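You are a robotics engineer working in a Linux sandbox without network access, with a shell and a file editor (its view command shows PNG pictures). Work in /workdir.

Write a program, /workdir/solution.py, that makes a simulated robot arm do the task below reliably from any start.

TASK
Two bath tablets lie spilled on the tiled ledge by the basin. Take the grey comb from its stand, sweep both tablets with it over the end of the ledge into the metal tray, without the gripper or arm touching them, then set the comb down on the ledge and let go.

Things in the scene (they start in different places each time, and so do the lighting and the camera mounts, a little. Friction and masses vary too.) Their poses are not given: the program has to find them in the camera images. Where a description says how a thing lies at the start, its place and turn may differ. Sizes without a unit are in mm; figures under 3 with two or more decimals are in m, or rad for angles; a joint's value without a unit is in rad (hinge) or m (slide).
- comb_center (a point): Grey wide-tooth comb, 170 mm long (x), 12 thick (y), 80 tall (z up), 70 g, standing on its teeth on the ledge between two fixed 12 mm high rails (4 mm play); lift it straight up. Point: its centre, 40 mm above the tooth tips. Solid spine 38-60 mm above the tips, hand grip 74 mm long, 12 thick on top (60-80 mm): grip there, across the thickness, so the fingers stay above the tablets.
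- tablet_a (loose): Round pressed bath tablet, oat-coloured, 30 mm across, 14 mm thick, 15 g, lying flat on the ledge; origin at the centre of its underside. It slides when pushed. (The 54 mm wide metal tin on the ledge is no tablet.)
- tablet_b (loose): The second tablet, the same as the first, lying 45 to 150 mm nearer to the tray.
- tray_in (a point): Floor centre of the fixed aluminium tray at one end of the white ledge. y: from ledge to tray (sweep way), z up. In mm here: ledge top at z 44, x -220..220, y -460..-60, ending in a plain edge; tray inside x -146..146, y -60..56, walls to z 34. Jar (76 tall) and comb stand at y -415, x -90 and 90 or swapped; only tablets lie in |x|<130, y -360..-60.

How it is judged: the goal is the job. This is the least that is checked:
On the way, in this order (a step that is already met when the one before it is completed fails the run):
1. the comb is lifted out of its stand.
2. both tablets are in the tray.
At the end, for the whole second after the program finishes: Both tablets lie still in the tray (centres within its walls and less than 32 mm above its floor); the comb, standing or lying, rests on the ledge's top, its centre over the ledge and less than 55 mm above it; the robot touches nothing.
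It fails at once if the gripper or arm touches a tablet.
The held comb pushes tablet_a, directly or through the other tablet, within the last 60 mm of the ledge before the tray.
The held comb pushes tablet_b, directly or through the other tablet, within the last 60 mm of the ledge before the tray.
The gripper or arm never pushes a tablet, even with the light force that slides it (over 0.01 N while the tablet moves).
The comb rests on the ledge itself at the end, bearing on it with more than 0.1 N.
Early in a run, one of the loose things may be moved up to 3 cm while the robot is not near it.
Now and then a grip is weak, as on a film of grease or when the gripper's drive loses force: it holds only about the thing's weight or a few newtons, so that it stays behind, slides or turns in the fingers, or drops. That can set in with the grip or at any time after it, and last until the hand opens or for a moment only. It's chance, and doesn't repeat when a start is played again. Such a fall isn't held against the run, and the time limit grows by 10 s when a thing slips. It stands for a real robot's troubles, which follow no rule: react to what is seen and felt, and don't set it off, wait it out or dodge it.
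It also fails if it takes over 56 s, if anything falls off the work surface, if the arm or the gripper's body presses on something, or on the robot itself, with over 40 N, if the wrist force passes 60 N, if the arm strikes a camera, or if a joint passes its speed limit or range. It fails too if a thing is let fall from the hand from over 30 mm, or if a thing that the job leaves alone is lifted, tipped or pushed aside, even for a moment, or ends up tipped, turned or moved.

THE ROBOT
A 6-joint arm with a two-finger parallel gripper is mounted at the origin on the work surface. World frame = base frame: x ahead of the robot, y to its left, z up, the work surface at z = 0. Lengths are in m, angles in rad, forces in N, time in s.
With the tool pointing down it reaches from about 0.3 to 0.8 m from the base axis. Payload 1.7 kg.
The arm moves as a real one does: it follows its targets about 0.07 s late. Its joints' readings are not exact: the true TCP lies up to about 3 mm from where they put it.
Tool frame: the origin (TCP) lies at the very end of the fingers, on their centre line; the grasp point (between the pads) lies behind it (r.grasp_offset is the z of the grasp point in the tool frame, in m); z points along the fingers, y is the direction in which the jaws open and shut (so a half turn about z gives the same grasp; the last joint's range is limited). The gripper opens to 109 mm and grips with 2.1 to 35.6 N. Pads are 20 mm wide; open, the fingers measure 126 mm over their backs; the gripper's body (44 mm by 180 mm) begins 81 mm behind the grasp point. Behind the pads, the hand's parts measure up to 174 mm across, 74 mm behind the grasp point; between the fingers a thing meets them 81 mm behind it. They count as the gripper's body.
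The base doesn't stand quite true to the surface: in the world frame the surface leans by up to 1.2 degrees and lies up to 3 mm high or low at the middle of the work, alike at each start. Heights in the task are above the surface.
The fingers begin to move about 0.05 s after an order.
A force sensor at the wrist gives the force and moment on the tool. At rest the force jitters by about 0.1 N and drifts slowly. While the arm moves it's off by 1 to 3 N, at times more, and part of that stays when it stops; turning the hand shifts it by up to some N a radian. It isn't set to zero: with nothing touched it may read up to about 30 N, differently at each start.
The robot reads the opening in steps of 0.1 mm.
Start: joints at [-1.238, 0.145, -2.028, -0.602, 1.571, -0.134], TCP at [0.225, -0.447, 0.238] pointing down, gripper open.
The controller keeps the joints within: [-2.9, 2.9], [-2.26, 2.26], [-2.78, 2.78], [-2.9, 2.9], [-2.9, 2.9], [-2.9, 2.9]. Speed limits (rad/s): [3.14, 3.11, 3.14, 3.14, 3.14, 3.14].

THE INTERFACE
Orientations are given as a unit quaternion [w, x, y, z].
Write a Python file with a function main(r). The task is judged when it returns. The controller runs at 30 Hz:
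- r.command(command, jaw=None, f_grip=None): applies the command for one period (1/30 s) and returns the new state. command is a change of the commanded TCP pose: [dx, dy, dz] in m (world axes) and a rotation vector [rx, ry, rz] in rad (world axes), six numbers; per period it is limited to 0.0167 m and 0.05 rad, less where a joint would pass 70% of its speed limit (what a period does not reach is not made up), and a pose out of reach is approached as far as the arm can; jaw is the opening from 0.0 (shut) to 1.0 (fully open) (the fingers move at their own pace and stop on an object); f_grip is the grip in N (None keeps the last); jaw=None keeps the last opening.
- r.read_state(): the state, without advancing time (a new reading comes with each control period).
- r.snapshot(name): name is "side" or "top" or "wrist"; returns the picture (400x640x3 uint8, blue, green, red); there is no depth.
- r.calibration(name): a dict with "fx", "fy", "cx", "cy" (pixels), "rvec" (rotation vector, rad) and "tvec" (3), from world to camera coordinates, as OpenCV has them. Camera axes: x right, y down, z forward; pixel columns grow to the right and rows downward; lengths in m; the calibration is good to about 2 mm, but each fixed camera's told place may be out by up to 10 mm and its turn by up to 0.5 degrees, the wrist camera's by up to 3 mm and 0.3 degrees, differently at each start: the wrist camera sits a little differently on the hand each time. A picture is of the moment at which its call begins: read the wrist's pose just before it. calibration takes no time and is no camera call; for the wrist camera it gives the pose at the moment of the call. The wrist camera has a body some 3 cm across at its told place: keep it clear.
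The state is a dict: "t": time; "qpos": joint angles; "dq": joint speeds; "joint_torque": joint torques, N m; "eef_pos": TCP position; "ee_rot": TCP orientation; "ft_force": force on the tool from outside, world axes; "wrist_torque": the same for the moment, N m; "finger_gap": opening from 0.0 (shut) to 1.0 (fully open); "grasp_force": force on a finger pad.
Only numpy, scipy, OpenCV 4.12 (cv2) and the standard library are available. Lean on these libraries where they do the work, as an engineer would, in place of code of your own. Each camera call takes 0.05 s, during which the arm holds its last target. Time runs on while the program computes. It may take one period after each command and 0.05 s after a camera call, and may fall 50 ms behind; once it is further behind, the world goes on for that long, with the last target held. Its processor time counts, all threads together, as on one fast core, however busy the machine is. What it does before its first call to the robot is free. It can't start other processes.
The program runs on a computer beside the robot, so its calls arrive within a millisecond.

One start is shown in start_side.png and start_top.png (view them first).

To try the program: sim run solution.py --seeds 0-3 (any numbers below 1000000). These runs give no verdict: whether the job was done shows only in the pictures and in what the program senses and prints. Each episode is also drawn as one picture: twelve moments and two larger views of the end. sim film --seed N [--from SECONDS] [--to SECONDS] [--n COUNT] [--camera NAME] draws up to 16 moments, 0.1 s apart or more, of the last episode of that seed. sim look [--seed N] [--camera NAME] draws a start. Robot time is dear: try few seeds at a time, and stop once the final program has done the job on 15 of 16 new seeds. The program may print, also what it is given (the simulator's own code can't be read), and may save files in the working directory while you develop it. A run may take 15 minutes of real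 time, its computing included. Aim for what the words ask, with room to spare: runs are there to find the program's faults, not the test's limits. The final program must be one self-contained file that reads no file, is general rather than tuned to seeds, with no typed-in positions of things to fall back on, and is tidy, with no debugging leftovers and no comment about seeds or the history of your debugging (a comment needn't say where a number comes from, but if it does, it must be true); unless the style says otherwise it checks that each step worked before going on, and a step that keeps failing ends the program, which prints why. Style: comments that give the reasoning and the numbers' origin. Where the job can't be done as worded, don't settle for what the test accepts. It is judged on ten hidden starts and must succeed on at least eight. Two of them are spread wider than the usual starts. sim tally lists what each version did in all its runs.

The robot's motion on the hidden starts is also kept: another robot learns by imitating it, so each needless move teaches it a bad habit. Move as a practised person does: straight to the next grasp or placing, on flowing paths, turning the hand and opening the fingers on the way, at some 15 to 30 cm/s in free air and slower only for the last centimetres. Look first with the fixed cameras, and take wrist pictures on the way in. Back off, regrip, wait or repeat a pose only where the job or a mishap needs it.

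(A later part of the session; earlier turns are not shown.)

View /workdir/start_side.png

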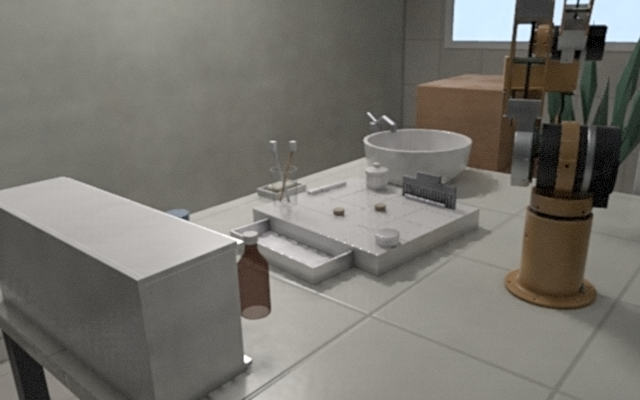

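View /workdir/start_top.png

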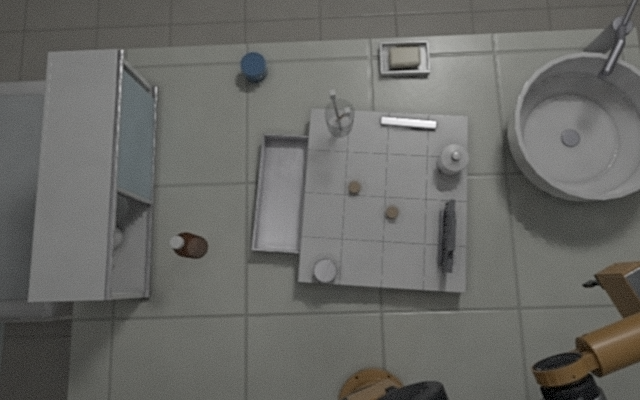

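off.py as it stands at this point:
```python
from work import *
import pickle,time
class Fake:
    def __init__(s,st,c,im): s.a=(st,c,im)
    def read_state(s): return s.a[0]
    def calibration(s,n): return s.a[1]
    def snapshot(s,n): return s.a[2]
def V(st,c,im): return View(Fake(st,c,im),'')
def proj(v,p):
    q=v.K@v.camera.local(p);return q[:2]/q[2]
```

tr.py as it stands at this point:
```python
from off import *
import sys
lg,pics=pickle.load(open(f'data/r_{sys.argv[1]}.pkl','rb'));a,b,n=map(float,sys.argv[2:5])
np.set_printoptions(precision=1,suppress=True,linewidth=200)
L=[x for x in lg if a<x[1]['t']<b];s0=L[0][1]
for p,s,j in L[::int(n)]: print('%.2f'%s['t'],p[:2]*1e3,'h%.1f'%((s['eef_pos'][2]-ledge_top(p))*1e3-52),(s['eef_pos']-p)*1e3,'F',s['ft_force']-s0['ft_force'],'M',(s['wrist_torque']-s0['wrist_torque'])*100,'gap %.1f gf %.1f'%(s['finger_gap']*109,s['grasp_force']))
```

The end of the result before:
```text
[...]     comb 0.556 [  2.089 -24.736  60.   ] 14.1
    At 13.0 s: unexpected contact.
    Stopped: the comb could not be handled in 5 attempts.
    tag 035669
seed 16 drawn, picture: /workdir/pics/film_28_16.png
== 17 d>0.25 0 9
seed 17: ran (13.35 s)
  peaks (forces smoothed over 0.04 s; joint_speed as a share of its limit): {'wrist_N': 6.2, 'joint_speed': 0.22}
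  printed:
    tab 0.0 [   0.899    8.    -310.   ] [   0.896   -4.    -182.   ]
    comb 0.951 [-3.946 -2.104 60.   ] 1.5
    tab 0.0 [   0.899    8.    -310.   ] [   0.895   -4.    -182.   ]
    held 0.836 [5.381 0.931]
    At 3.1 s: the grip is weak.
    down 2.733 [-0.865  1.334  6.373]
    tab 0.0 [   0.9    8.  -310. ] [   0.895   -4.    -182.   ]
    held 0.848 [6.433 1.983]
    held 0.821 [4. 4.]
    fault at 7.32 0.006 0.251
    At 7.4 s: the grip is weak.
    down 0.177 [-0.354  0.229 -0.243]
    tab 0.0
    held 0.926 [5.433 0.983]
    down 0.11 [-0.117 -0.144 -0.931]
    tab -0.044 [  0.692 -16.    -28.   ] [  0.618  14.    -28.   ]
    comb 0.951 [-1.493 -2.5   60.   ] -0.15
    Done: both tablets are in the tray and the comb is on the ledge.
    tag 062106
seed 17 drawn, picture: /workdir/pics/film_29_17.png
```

```bash
cd /workdir; cat > a11.py <<'E'
from off import *
import sys
rows=[]
for t in sys.argv[1:]:
    lg,pics=pickle.load(open(f'data/r_{t}.pkl','rb'))
    W=[p[3] for p in pics if p[0]=='wrist'];rows.append(np.hstack((W+W)[:3]))
cv2.imwrite('m1.png',np.vstack(rows))
E
python3 a11.py 091963 085215 035669; python3 tr.py 091963 3.2 4.4 1; echo; python3 tr.py 085215 5.1 6.3 1; echo; python3 tr.py 035669 4 5.4 1; sim film --seed 15 --from 5.1 --to 6.3 --n 12 --camera wrist
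```

View /workdir/m1.png

```text
3.23 [ 428.3 -279.3] h2.9 [-0.8  0.3 -7.2] F [0. 0. 0.] M [0. 0. 0.] gap 12.0 gf 15.0
3.27 [ 428.3 -279.3] h4.3 [-1.7  1.1 -9.1] F [-0.  -0.  -0.3] M [0.6 1.6 0.8] gap 12.0 gf 15.0
3.30 [ 428.3 -279.3] h6.8 [ -2.3   1.6 -10.2] F [0.3 0.2 0.2] M [ 1.6  1.9 -0.8] gap 12.0 gf 15.0
3.33 [ 428.3 -279.3] h10.4 [ -2.3   1.6 -10.2] F [-0.2 -0.2  1.3] M [1.1 1.  0.2] gap 12.1 gf 0.0
3.37 [ 428.3 -279.3] h14.5 [-2.   1.4 -9.4] F [0.4 0.3 0.7] M [ 0.8 -0.1 -0.3] gap 12.4 gf 0.0
3.40 [ 428.3 -279.3] h18.9 [-1.6  1.1 -8.1] F [0.6 0.8 0.9] M [ 0.9 -1.5  0.4] gap 12.5 gf 0.0
3.43 [ 428.3 -279.3] h23.0 [-1.3  0.7 -6.4] F [0.2 0.5 1.9] M [-1.2 -0.2 -1.1] gap 12.5 gf 0.0
3.47 [ 428.3 -279.3] h26.6 [-1.   0.5 -4.6] F [ 0.7 -0.3  1.6] M [ 0.  -0.2 -0.7] gap 12.6 gf 0.0
3.55 [ 428.3 -279.3] h32.6 [-0.2 -0.2  1.4] F [ 0.3 -0.1  1.8] M [-1.1 -0.4 -0.4] gap 12.6 gf 0.0
3.58 [ 428.3 -279.3] h33.2 [ 0.  -0.4  2. ] F [ 0.1 -0.1  1.8] M [ 0.1 -0.7  0.6] gap 12.6 gf 0.0
3.62 [ 428.3 -279.3] h33.1 [-0.1 -0.3  1.8] F [-0.2  0.2  1. ] M [ 0.3 -0.2  1.4] gap 12.6 gf 0.0
3.65 [ 428.3 -279.3] h32.9 [-0.2 -0.2  1.7] F [-0.2  0.2  0.7] M [ 0.1 -0.8 -1.1] gap 12.6 gf 0.0
3.68 [ 428.3 -279.3] h32.9 [-0.2 -0.1  1.8] F [-0.  -0.   0.9] M [1.8 0.5 0.4] gap 12.6 gf 0.0
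3.72 [ 428.3 -279.3] h32.9 [-0.2 -0.2  2.3] F [-0.2 -0.1  0.9] M [ 0.7 -0.4 -1. ] gap 12.6 gf 0.0
3.75 [ 428.3 -279.3] h32.8 [-0.2 -0.2  3. ] F [ 0.1 -0.1  1.4] M [-0.3  0.6 -0.2] gap 12.6 gf 0.0
3.78 [ 428.3 -279.3] h32.3 [-0.2 -0.1  3.8] F [0.1 0.  1.4] M [-0.8  0.9  0.8] gap 12.6 gf 0.0
3.82 [ 428.3 -279.3] h31.2 [-0.5  0.   4.5] F [0.4 0.1 1.2] M [0.8 1.6 0.9] gap 12.6 gf 0.0
3.85 [ 428.3 -279.3] h29.9 [-0.3 -0.1  5.4] F [0.  0.3 0.7] M [ 2.3  2.2 -1.1] gap 12.6 gf 0.0
3.88 [ 428.3 -279.3] h28.8 [ 0.4 -0.7  6.7] F [0.1 0.3 1.2] M [ 0.9  1.  -0. ] gap 12.6 gf 0.0
3.92 [ 428.3 -279.3] h27.6 [ 1.4 -1.7  8.1] F [-6.3  2.3 18.8] M [ 51.3 122.5   2.8] gap 12.6 gf 9.2
3.95 [ 429.7 -281. ] h27.3 [ 1.7 -1.6 -0.3] F [-8.7  2.2 37.1] M [ 75.4 191.2   5.8] gap 12.6 gf 16.8
3.98 [ 429.7 -281. ] h27.4 [ 2.2 -2.2 -0.2] F [-5.7  2.1 22.9] M [ 53.1 118.5   0.8] gap 12.6 gf 10.3
4.02 [ 429.7 -281. ] h27.7 [ 2.1 -2.   0.1] F [ 0.7  1.2 10.6] M [29.4 -7.5  0.4] gap 12.6 gf 4.3
4.05 [ 429.7 -281. ] h27.9 [ 1.8 -1.6  0.2] F [1.8 0.2 5.3] M [ 10.8 -27.9  -1.2] gap 12.6 gf 1.7
4.08 [ 429.7 -281. ] h27.9 [ 1.5 -1.3 -0. ] F [1.2 0.4 4.7] M [  9.8 -22.9  -1.9] gap 13.2 gf 1.7
4.12 [ 429.7 -281. ] h27.8 [ 1.3 -1.2 -0.8] F [1.2 0.3 5.3] M [ 11.9 -26.6  -4.1] gap 16.0 gf 1.9
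4.15 [ 429.7 -281. ] h27.7 [ 1.1 -1.  -2.2] F [1.3 0.3 5.8] M [ 13.7 -28.5  -0.1] gap 20.0 gf 2.1
4.18 [ 429.7 -281. ] h27.5 [ 0.5 -0.5 -4.5] F [0.6 0.  3.5] M [  9.9 -18.7  -1.1] gap 24.7 gf 1.2
4.22 [ 429.7 -281. ] h27.5 [-0.5  0.3 -7.6] F [ 0.1 -0.2 -0. ] M [ 1.1  1.5 -0.6] gap 29.7 gf 0.0
4.25 [ 429.7 -281. ] h28.5 [ -1.3   1.1 -10.6] F [-0.6  0.2  0.1] M [ 1.5  0.9 -0.9] gap 34.8 gf 0.0
4.28 [ 429.7 -281. ] h31.0 [ -1.8   1.4 -12.9] F [-0.6 -0.  -0.1] M [ 0.1  1.  -0.2] gap 39.9 gf 0.0
4.32 [ 429.7 -281. ] h34.9 [ -1.8   1.5 -14.5] F [ 0.5 -0.2 -0.3] M [-1.   0.3 -1.1] gap 44.7 gf 0.0
4.35 [ 429.7 -281. ] h40.0 [ -1.7   1.4 -15.3] F [ 0.4  0.9 -0.5] M [ 1.7 -0.3 -1. ] gap 47.4 gf 0.0
4.38 [ 429.7 -281. ] h45.8 [ -1.5   1.2 -15.3] F [-0.4  1.2 -0.4] M [ 0.7 -1.1  0.3] gap 48.7 gf 0.0

5.12 [ 461.8 -158. ] h33.4 [-3.3 -5.7  0.9] F [0. 0. 0.] M [0. 0. 0.] gap 12.0 gf 15.0
5.15 [ 463.5 -154.6] h33.8 [-4.  -7.7  2. ] F [-0.3  0.3 -0.1] M [-0.4 -0.6  1.3] gap 12.0 gf 15.0
5.18 [ 465.6 -150.6] h33.9 [-4.8 -9.3  3. ] F [0.2 0.2 0.1] M [ 0.  -0.2 -0.1] gap 12.0 gf 15.0
5.22 [ 468. -146.] h33.4 [ -5.5 -10.4   3.6] F [ 0.3 -0.   0. ] M [-0.1 -0.3  1.9] gap 12.0 gf 15.0
5.25 [ 470.5 -141.1] h32.4 [ -6.1 -10.8   3.6] F [ 0.2  0.1 -0.2] M [2.2 0.5 0.2] gap 12.0 gf 15.0
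5.28 [ 473.2 -136.1] h31.2 [ -6.4 -10.9   3.6] F [0.1 0.1 0.2] M [ 4.2 -0.2 -0.3] gap 12.0 gf 15.0
5.32 [ 475.9 -130.9] h29.9 [ -6.4 -10.8   3.5] F [0.4 0.8 0.9] M [ 5.8 -4.   0.9] gap 12.1 gf 0.0
5.35 [ 475.9 -130.9] h28.5 [-3.7 -5.4  2.1] F [2.3 1.2 0.4] M [15.3 -8.7  1.7] gap 12.4 gf 0.0
5.38 [ 475.9 -130.9] h27.2 [-1.7 -1.3  0.8] F [1.3 2.  0.7] M [ 21.  -11.    1.7] gap 12.5 gf 0.0
5.42 [ 475.9 -130.9] h26.5 [-0.7  0.9  0. ] F [0.9 2.3 1. ] M [18.4 -4.3  1.2] gap 12.5 gf 0.3
5.45 [ 475.9 -130.9] h26.3 [-0.3  1.4 -0.1] F [-0.2  1.8  3.5] M [16.5  9.3  1.2] gap 12.6 gf 1.5
5.48 [ 475.9 -130.9] h26.4 [-0.1  1.3  0.2] F [0.2 1.2 1.1] M [ 8.2 -4.2  0.9] gap 12.6 gf 0.2
5.52 [ 475.9 -130.9] h26.5 [-0.1  1.3  0.6] F [0.1 1.1 0.2] M [ 8.6 -5.6  0.5] gap 12.6 gf 0.0
5.55 [ 475.9 -130.9] h26.7 [0.2 1.2 1.6] F [0.2 1.2 0.4] M [ 6.8 -3.1  2.2] gap 12.6 gf 0.0
5.58 [ 475.9 -130.7] h27.0 [0.6 0.8 2.9] F [0.2 1.1 0.2] M [ 7.6 -2.7  1.4] gap 12.6 gf 0.0
5.62 [ 475.9 -130.3] h27.0 [1.1 0.1 4.3] F [0.2 1.1 0.2] M [ 6.6 -3.4 -0.3] gap 12.6 gf 0.0
5.65 [ 476.  -129.5] h26.8 [ 1.7 -1.   5.5] F [0.2 1.5 0.7] M [ 8.7 -2.4 -0.9] gap 12.6 gf 0.1
5.68 [ 476.2 -128.1] h26.2 [ 2.4 -2.7  6.5] F [-1.1  1.9  6.6] M [27.1 23.9  0.9] gap 12.6 gf 3.3
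5.72 [ 476.4 -126.1] h25.6 [ 3.  -5.   7.2] F [ 1.  -0.1  2.6] M [ -0.1 -11.    1.5] gap 12.6 gf 0.0
5.75 [ 476.7 -123.6] h23.6 [ 2.5 -6.7  6.4] F [0.2 0.1 1.2] M [ 0.1 -5.5  2.3] gap 12.6 gf 0.0
5.78 [ 477.  -120.7] h21.1 [ 1.4 -7.8  4.6] F [0.1 0.2 0.4] M [ 1.1 -3.5  1.7] gap 12.6 gf 0.0
5.82 [ 477.4 -117.7] h18.9 [ 0.4 -8.2  2.9] F [0.1 0.2 0.1] M [ 2.8 -2.3  1.1] gap 12.6 gf 0.0
5.85 [ 477.7 -114.8] h17.4 [-0.1 -8.1  1.8] F [-0.2  0.   4.4] M [-2.5 -8.7 -1.2] gap 12.6 gf 3.2
5.88 [ 478.  -112.2] h16.9 [ 0.2 -7.4  1.8] F [-0.8  1.2  4.7] M [ 3.8 16.9 -2.3] gap 13.0 gf 3.2
5.92 [ 478.2 -110.3] h16.5 [ 0.4 -6.1  2.1] F [0.1 0.2 2.3] M [-8.4 -3.5 -2.8] gap 13.4 gf 3.3
5.95 [ 478.3 -108.9] h16.1 [ 0.5 -4.6  2.6] F [0.1 0.7 2.2] M [-8.4 -4.4  0. ] gap 13.7 gf 3.4
5.98 [ 478.4 -108.1] h15.8 [ 0.7 -3.   3.2] F [0.1 1.1 2.6] M [-7.  -0.6 -0.4] gap 13.8 gf 3.5
6.02 [ 478.5 -107.7] h15.2 [ 1.  -1.8  3.9] F [-0.8  2.2  4.3] M [ 5.8 14.4 -0.8] gap 14.2 gf 3.5
6.05 [ 478.5 -107.5] h14.6 [ 1.3 -0.9  4.5] F [-0.7  2.9  7.7] M [28.2 14.  -0.5] gap 14.5 gf 3.5
6.08 [ 478.5 -107.5] h13.7 [ 1.6 -0.5  4.9] F [-0.6  2.6  7.6] M [28.4 10.7 -0.5] gap 14.8 gf 3.5
6.12 [ 478.5 -107.5] h12.7 [ 1.8 -0.3  5.2] F [-0.3  2.2  7.6] M [23.8  3.6 -0.1] gap 15.0 gf 3.5
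6.15 [ 478.5 -107.5] h11.4 [ 1.9 -0.4  3.9] F [0.6 2.  7.8] M [21.1 -4.2 -0.6] gap 15.4 gf 3.5
6.18 [ 478.5 -107.5] h10.2 [ 1.8 -0.3  2.7] F [1.1 1.8 7.6] M [ 18.1 -18.4  -1.8] gap 15.8 gf 3.5
6.22 [ 478.5 -107.5] h9.4 [ 1.6 -0.2  1.9] F [1.4 2.  7.4] M [ 16.7 -23.2  -0.6] gap 16.1 gf 3.5
6.25 [ 478.5 -107.5] h9.1 [ 1.6 -0.2  1.5] F [1.3 2.  7.9] M [ 17.3 -15.7   0. ] gap 16.2 gf 3.6
6.28 [ 478.5 -107.5] h8.9 [ 1.4 -0.2  1.1] F [0.7 1.  1.3] M [ 5.9 -6.5  0.9] gap 16.8 gf 0.1

4.02 [ 606.9 -286.6] h34.4 [ 2.9 -6.8  2.8] F [0. 0. 0.] M [0. 0. 0.] gap 12.0 gf 15.0
4.05 [ 605.3 -282.4] h33.2 [ 3.2 -8.2  2.6] F [-0.3  0.4 -0. ] M [-0.3  0.1  0.4] gap 12.0 gf 15.0
4.08 [ 603.4 -277.7] h31.9 [ 3.4 -9.3  2.4] F [0.1 0.2 0.1] M [ 2.9 -0.9 -1.2] gap 12.0 gf 15.0
4.12 [ 601.4 -272.6] h30.6 [  3.6 -10.    2.3] F [-0.3  0.4  0.3] M [ 0.7 -0.  -1.6] gap 12.0 gf 15.0
4.15 [ 599.4 -267.4] h29.3 [  3.7 -10.4   2.3] F [-0.   0.5 -0.2] M [ 3.2 -0.6  0.1] gap 12.0 gf 15.0
4.18 [ 597.3 -262.2] h28.0 [  3.7 -10.5   2.3] F [0.3 0.1 1.3] M [ 5.6  2.5 -0.4] gap 12.1 gf 0.0
4.22 [ 595. -257.] h27.0 [  4.  -10.2   2.5] F [0.4 0.9 1.4] M [ 5.3  1.5 -0.6] gap 12.4 gf 0.0
4.25 [ 592.5 -252.1] h26.0 [ 4.5 -9.8  2.8] F [-1.2  1.3  2.6] M [13.5  6.7 -0.1] gap 12.5 gf 0.4
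4.28 [ 589.7 -247.6] h25.0 [ 5.2 -9.   3. ] F [0.5 1.3 1.6] M [ 8.2  1.6 -2.5] gap 12.5 gf 0.0
4.32 [ 586.3 -243.6] h23.8 [ 6.1 -8.   3.1] F [0.3 0.9 1.8] M [ 8.6 -0.2 -2.1] gap 12.6 gf 0.0
4.35 [ 582.3 -240.2] h22.7 [ 7.3 -6.9  3. ] F [1.  1.7 1.4] M [ 6.5 -8.6 -0.5] gap 12.6 gf 0.3
4.38 [ 577.8 -237.2] h21.7 [ 8.7 -5.8  3.3] F [1.2 1.4 4.4] M [  9.5 -27.3   0.3] gap 12.6 gf 2.7
4.42 [ 572.8 -234.8] h21.1 [10.3 -4.9  3.8] F [1.7 0.7 5.5] M [ -1.5 -33.    0.9] gap 12.6 gf 4.7
4.45 [ 567.4 -232.8] h20.6 [11.8 -4.2  4.4] F [2.4 0.9 7.3] M [ -2.7 -39.6   0.8] gap 12.6 gf 6.2
4.48 [ 561.7 -231. ] h20.2 [13.  -3.6  5. ] F [ 2.1 -0.3  8.2] M [-16.  -39.    2.1] gap 12.8 gf 7.7
4.52 [ 556.  -229.3] h19.7 [14.1 -2.7  5.6] F [3.4 0.5 9.9] M [-12.3 -50.3   5. ] gap 12.8 gf 9.2
4.55 [ 570.1 -232. ] h19.2 [-4.8  2.3 -0.5] F [ 0.1  2.1 10.7] M [ -6.1 -22.3   3.3] gap 12.8 gf 10.6
4.58 [ 570.1 -232. ] h19.6 [-6.3  3.2 -0.2] F [-2.4  0.4  1.3] M [-8.8 27.3 -1. ] gap 12.8 gf 7.0
4.62 [ 570.1 -232. ] h21.2 [-4.   2.5  1.5] F [-0.8  0.3 -1.2] M [ 9.9  7.4 -1.8] gap 12.8 gf 3.1
4.65 [ 570.1 -232. ] h23.6 [-0.7  1.   3.9] F [0.2 0.7 1.4] M [ 5.2 -3.4 -1.6] gap 12.6 gf 0.2
4.68 [ 570.1 -232. ] h25.1 [ 1.5 -0.1  5.6] F [ 0.6 -0.1  2.5] M [ 0.9 -4.5 -1.4] gap 12.6 gf 0.0
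4.72 [ 570.1 -232. ] h25.1 [ 2.2 -0.5  5.8] F [0.6 0.8 2. ] M [ 5.  -3.2 -1.1] gap 12.6 gf 0.0
4.75 [ 570.1 -232. ] h24.3 [ 2.  -0.4  5.4] F [-0.5  1.3  0.9] M [ 8.3  3.4 -2.1] gap 12.6 gf 0.0
4.78 [ 570.1 -232. ] h23.4 [ 1.8 -0.3  5.2] F [0.3 1.1 2. ] M [ 8.1 -0.3 -1.6] gap 12.6 gf 0.1
4.82 [ 570.1 -232. ] h22.4 [ 1.6 -0.2  5. ] F [0.6 1.1 2.6] M [ 6.2 -0.6 -3.5] gap 12.6 gf 0.5
4.85 [ 570.1 -232. ] h21.4 [ 1.4 -0.1  5. ] F [0.9 0.8 4.6] M [ 7.4 -4.1 -2.3] gap 12.6 gf 1.6
4.88 [ 570.1 -232. ] h20.2 [1.3 0.  5.1] F [0.4 1.1 7.5] M [10.9 -5.1 -4.5] gap 12.6 gf 3.3
4.92 [ 570.1 -232. ] h19.3 [ 1.4 -0.1  5.3] F [-1.1  1.4  7.6] M [ 8.4 21.8 -7.1] gap 12.8 gf 3.3
4.95 [ 570.1 -232. ] h18.4 [ 1.7 -0.3  5.7] F [-1.   0.8  8.3] M [ 8.8 28.  -5.4] gap 12.9 gf 3.3
4.98 [ 570.1 -232. ] h17.4 [ 2.  -0.4  6. ] F [-1.2  0.9  8. ] M [ 5.7 26.7 -4. ] gap 13.0 gf 3.3
5.02 [ 570.1 -232. ] h16.3 [ 2.3 -0.6  6.2] F [-0.5  0.9  7.9] M [ 3.2 13.2 -4.9] gap 13.2 gf 3.3
5.05 [ 570.1 -232. ] h15.1 [ 2.4 -0.6  6.3] F [-0.2  0.7  8.1] M [ 2.6  8.7 -5.5] gap 13.4 gf 3.3
5.08 [ 570.1 -232. ] h13.8 [ 2.4 -0.7  6.3] F [0.2 1.2 7.8] M [ 1.1  4.1 -3.6] gap 13.6 gf 3.3
5.12 [ 570.1 -232. ] h12.5 [ 2.5 -0.7  6.3] F [-0.3  1.   8.4] M [-0.9  3.9 -6. ] gap 13.8 gf 3.3
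5.15 [ 570.1 -232. ] h11.2 [ 2.5 -0.7  6.3] F [0.2 0.9 8.5] M [-4.1  2.9 -4.8] gap 14.0 gf 3.3
5.18 [ 570.1 -232. ] h9.9 [ 2.5 -0.7  6.2] F [0.2 0.7 8.3] M [-3.3  4.7 -3.8] gap 14.2 gf 3.3
5.22 [ 570.1 -232. ] h8.6 [ 2.5 -0.7  6.1] F [-0.4  0.4  8.4] M [-7.3  3.6 -5.7] gap 14.4 gf 3.3
5.25 [ 570.1 -232. ] h7.4 [ 2.5 -0.7  5.9] F [-0.7  0.8 11.1] M [-10.5  13.1  -6.1] gap 14.6 gf 4.8
5.28 [ 570.1 -232. ] h6.2 [ 2.6 -0.7  5.6] F [0.  0.7 7.8] M [-8.6  0.3 -4.2] gap 14.8 gf 3.3
5.32 [ 570.1 -232. ] h5.1 [ 2.5 -0.7  5.1] F [0.1 0.7 7.3] M [-14.8  -1.8  -3.3] gap 14.9 gf 3.2
5.35 [ 570.1 -232. ] h4.0 [ 2.4 -0.7  4.6] F [0.2 0.5 7.7] M [-14.7  -3.4  -5.1] gap 15.0 gf 3.2
5.38 [ 570.1 -232. ] h3.3 [ 2.3 -0.6  3.8] F [0.3 0.1 7.7] M [-14.7  -2.7  -5.9] gap 15.2 gf 3.2
picture: /workdir/pics/part_0_15.png
```

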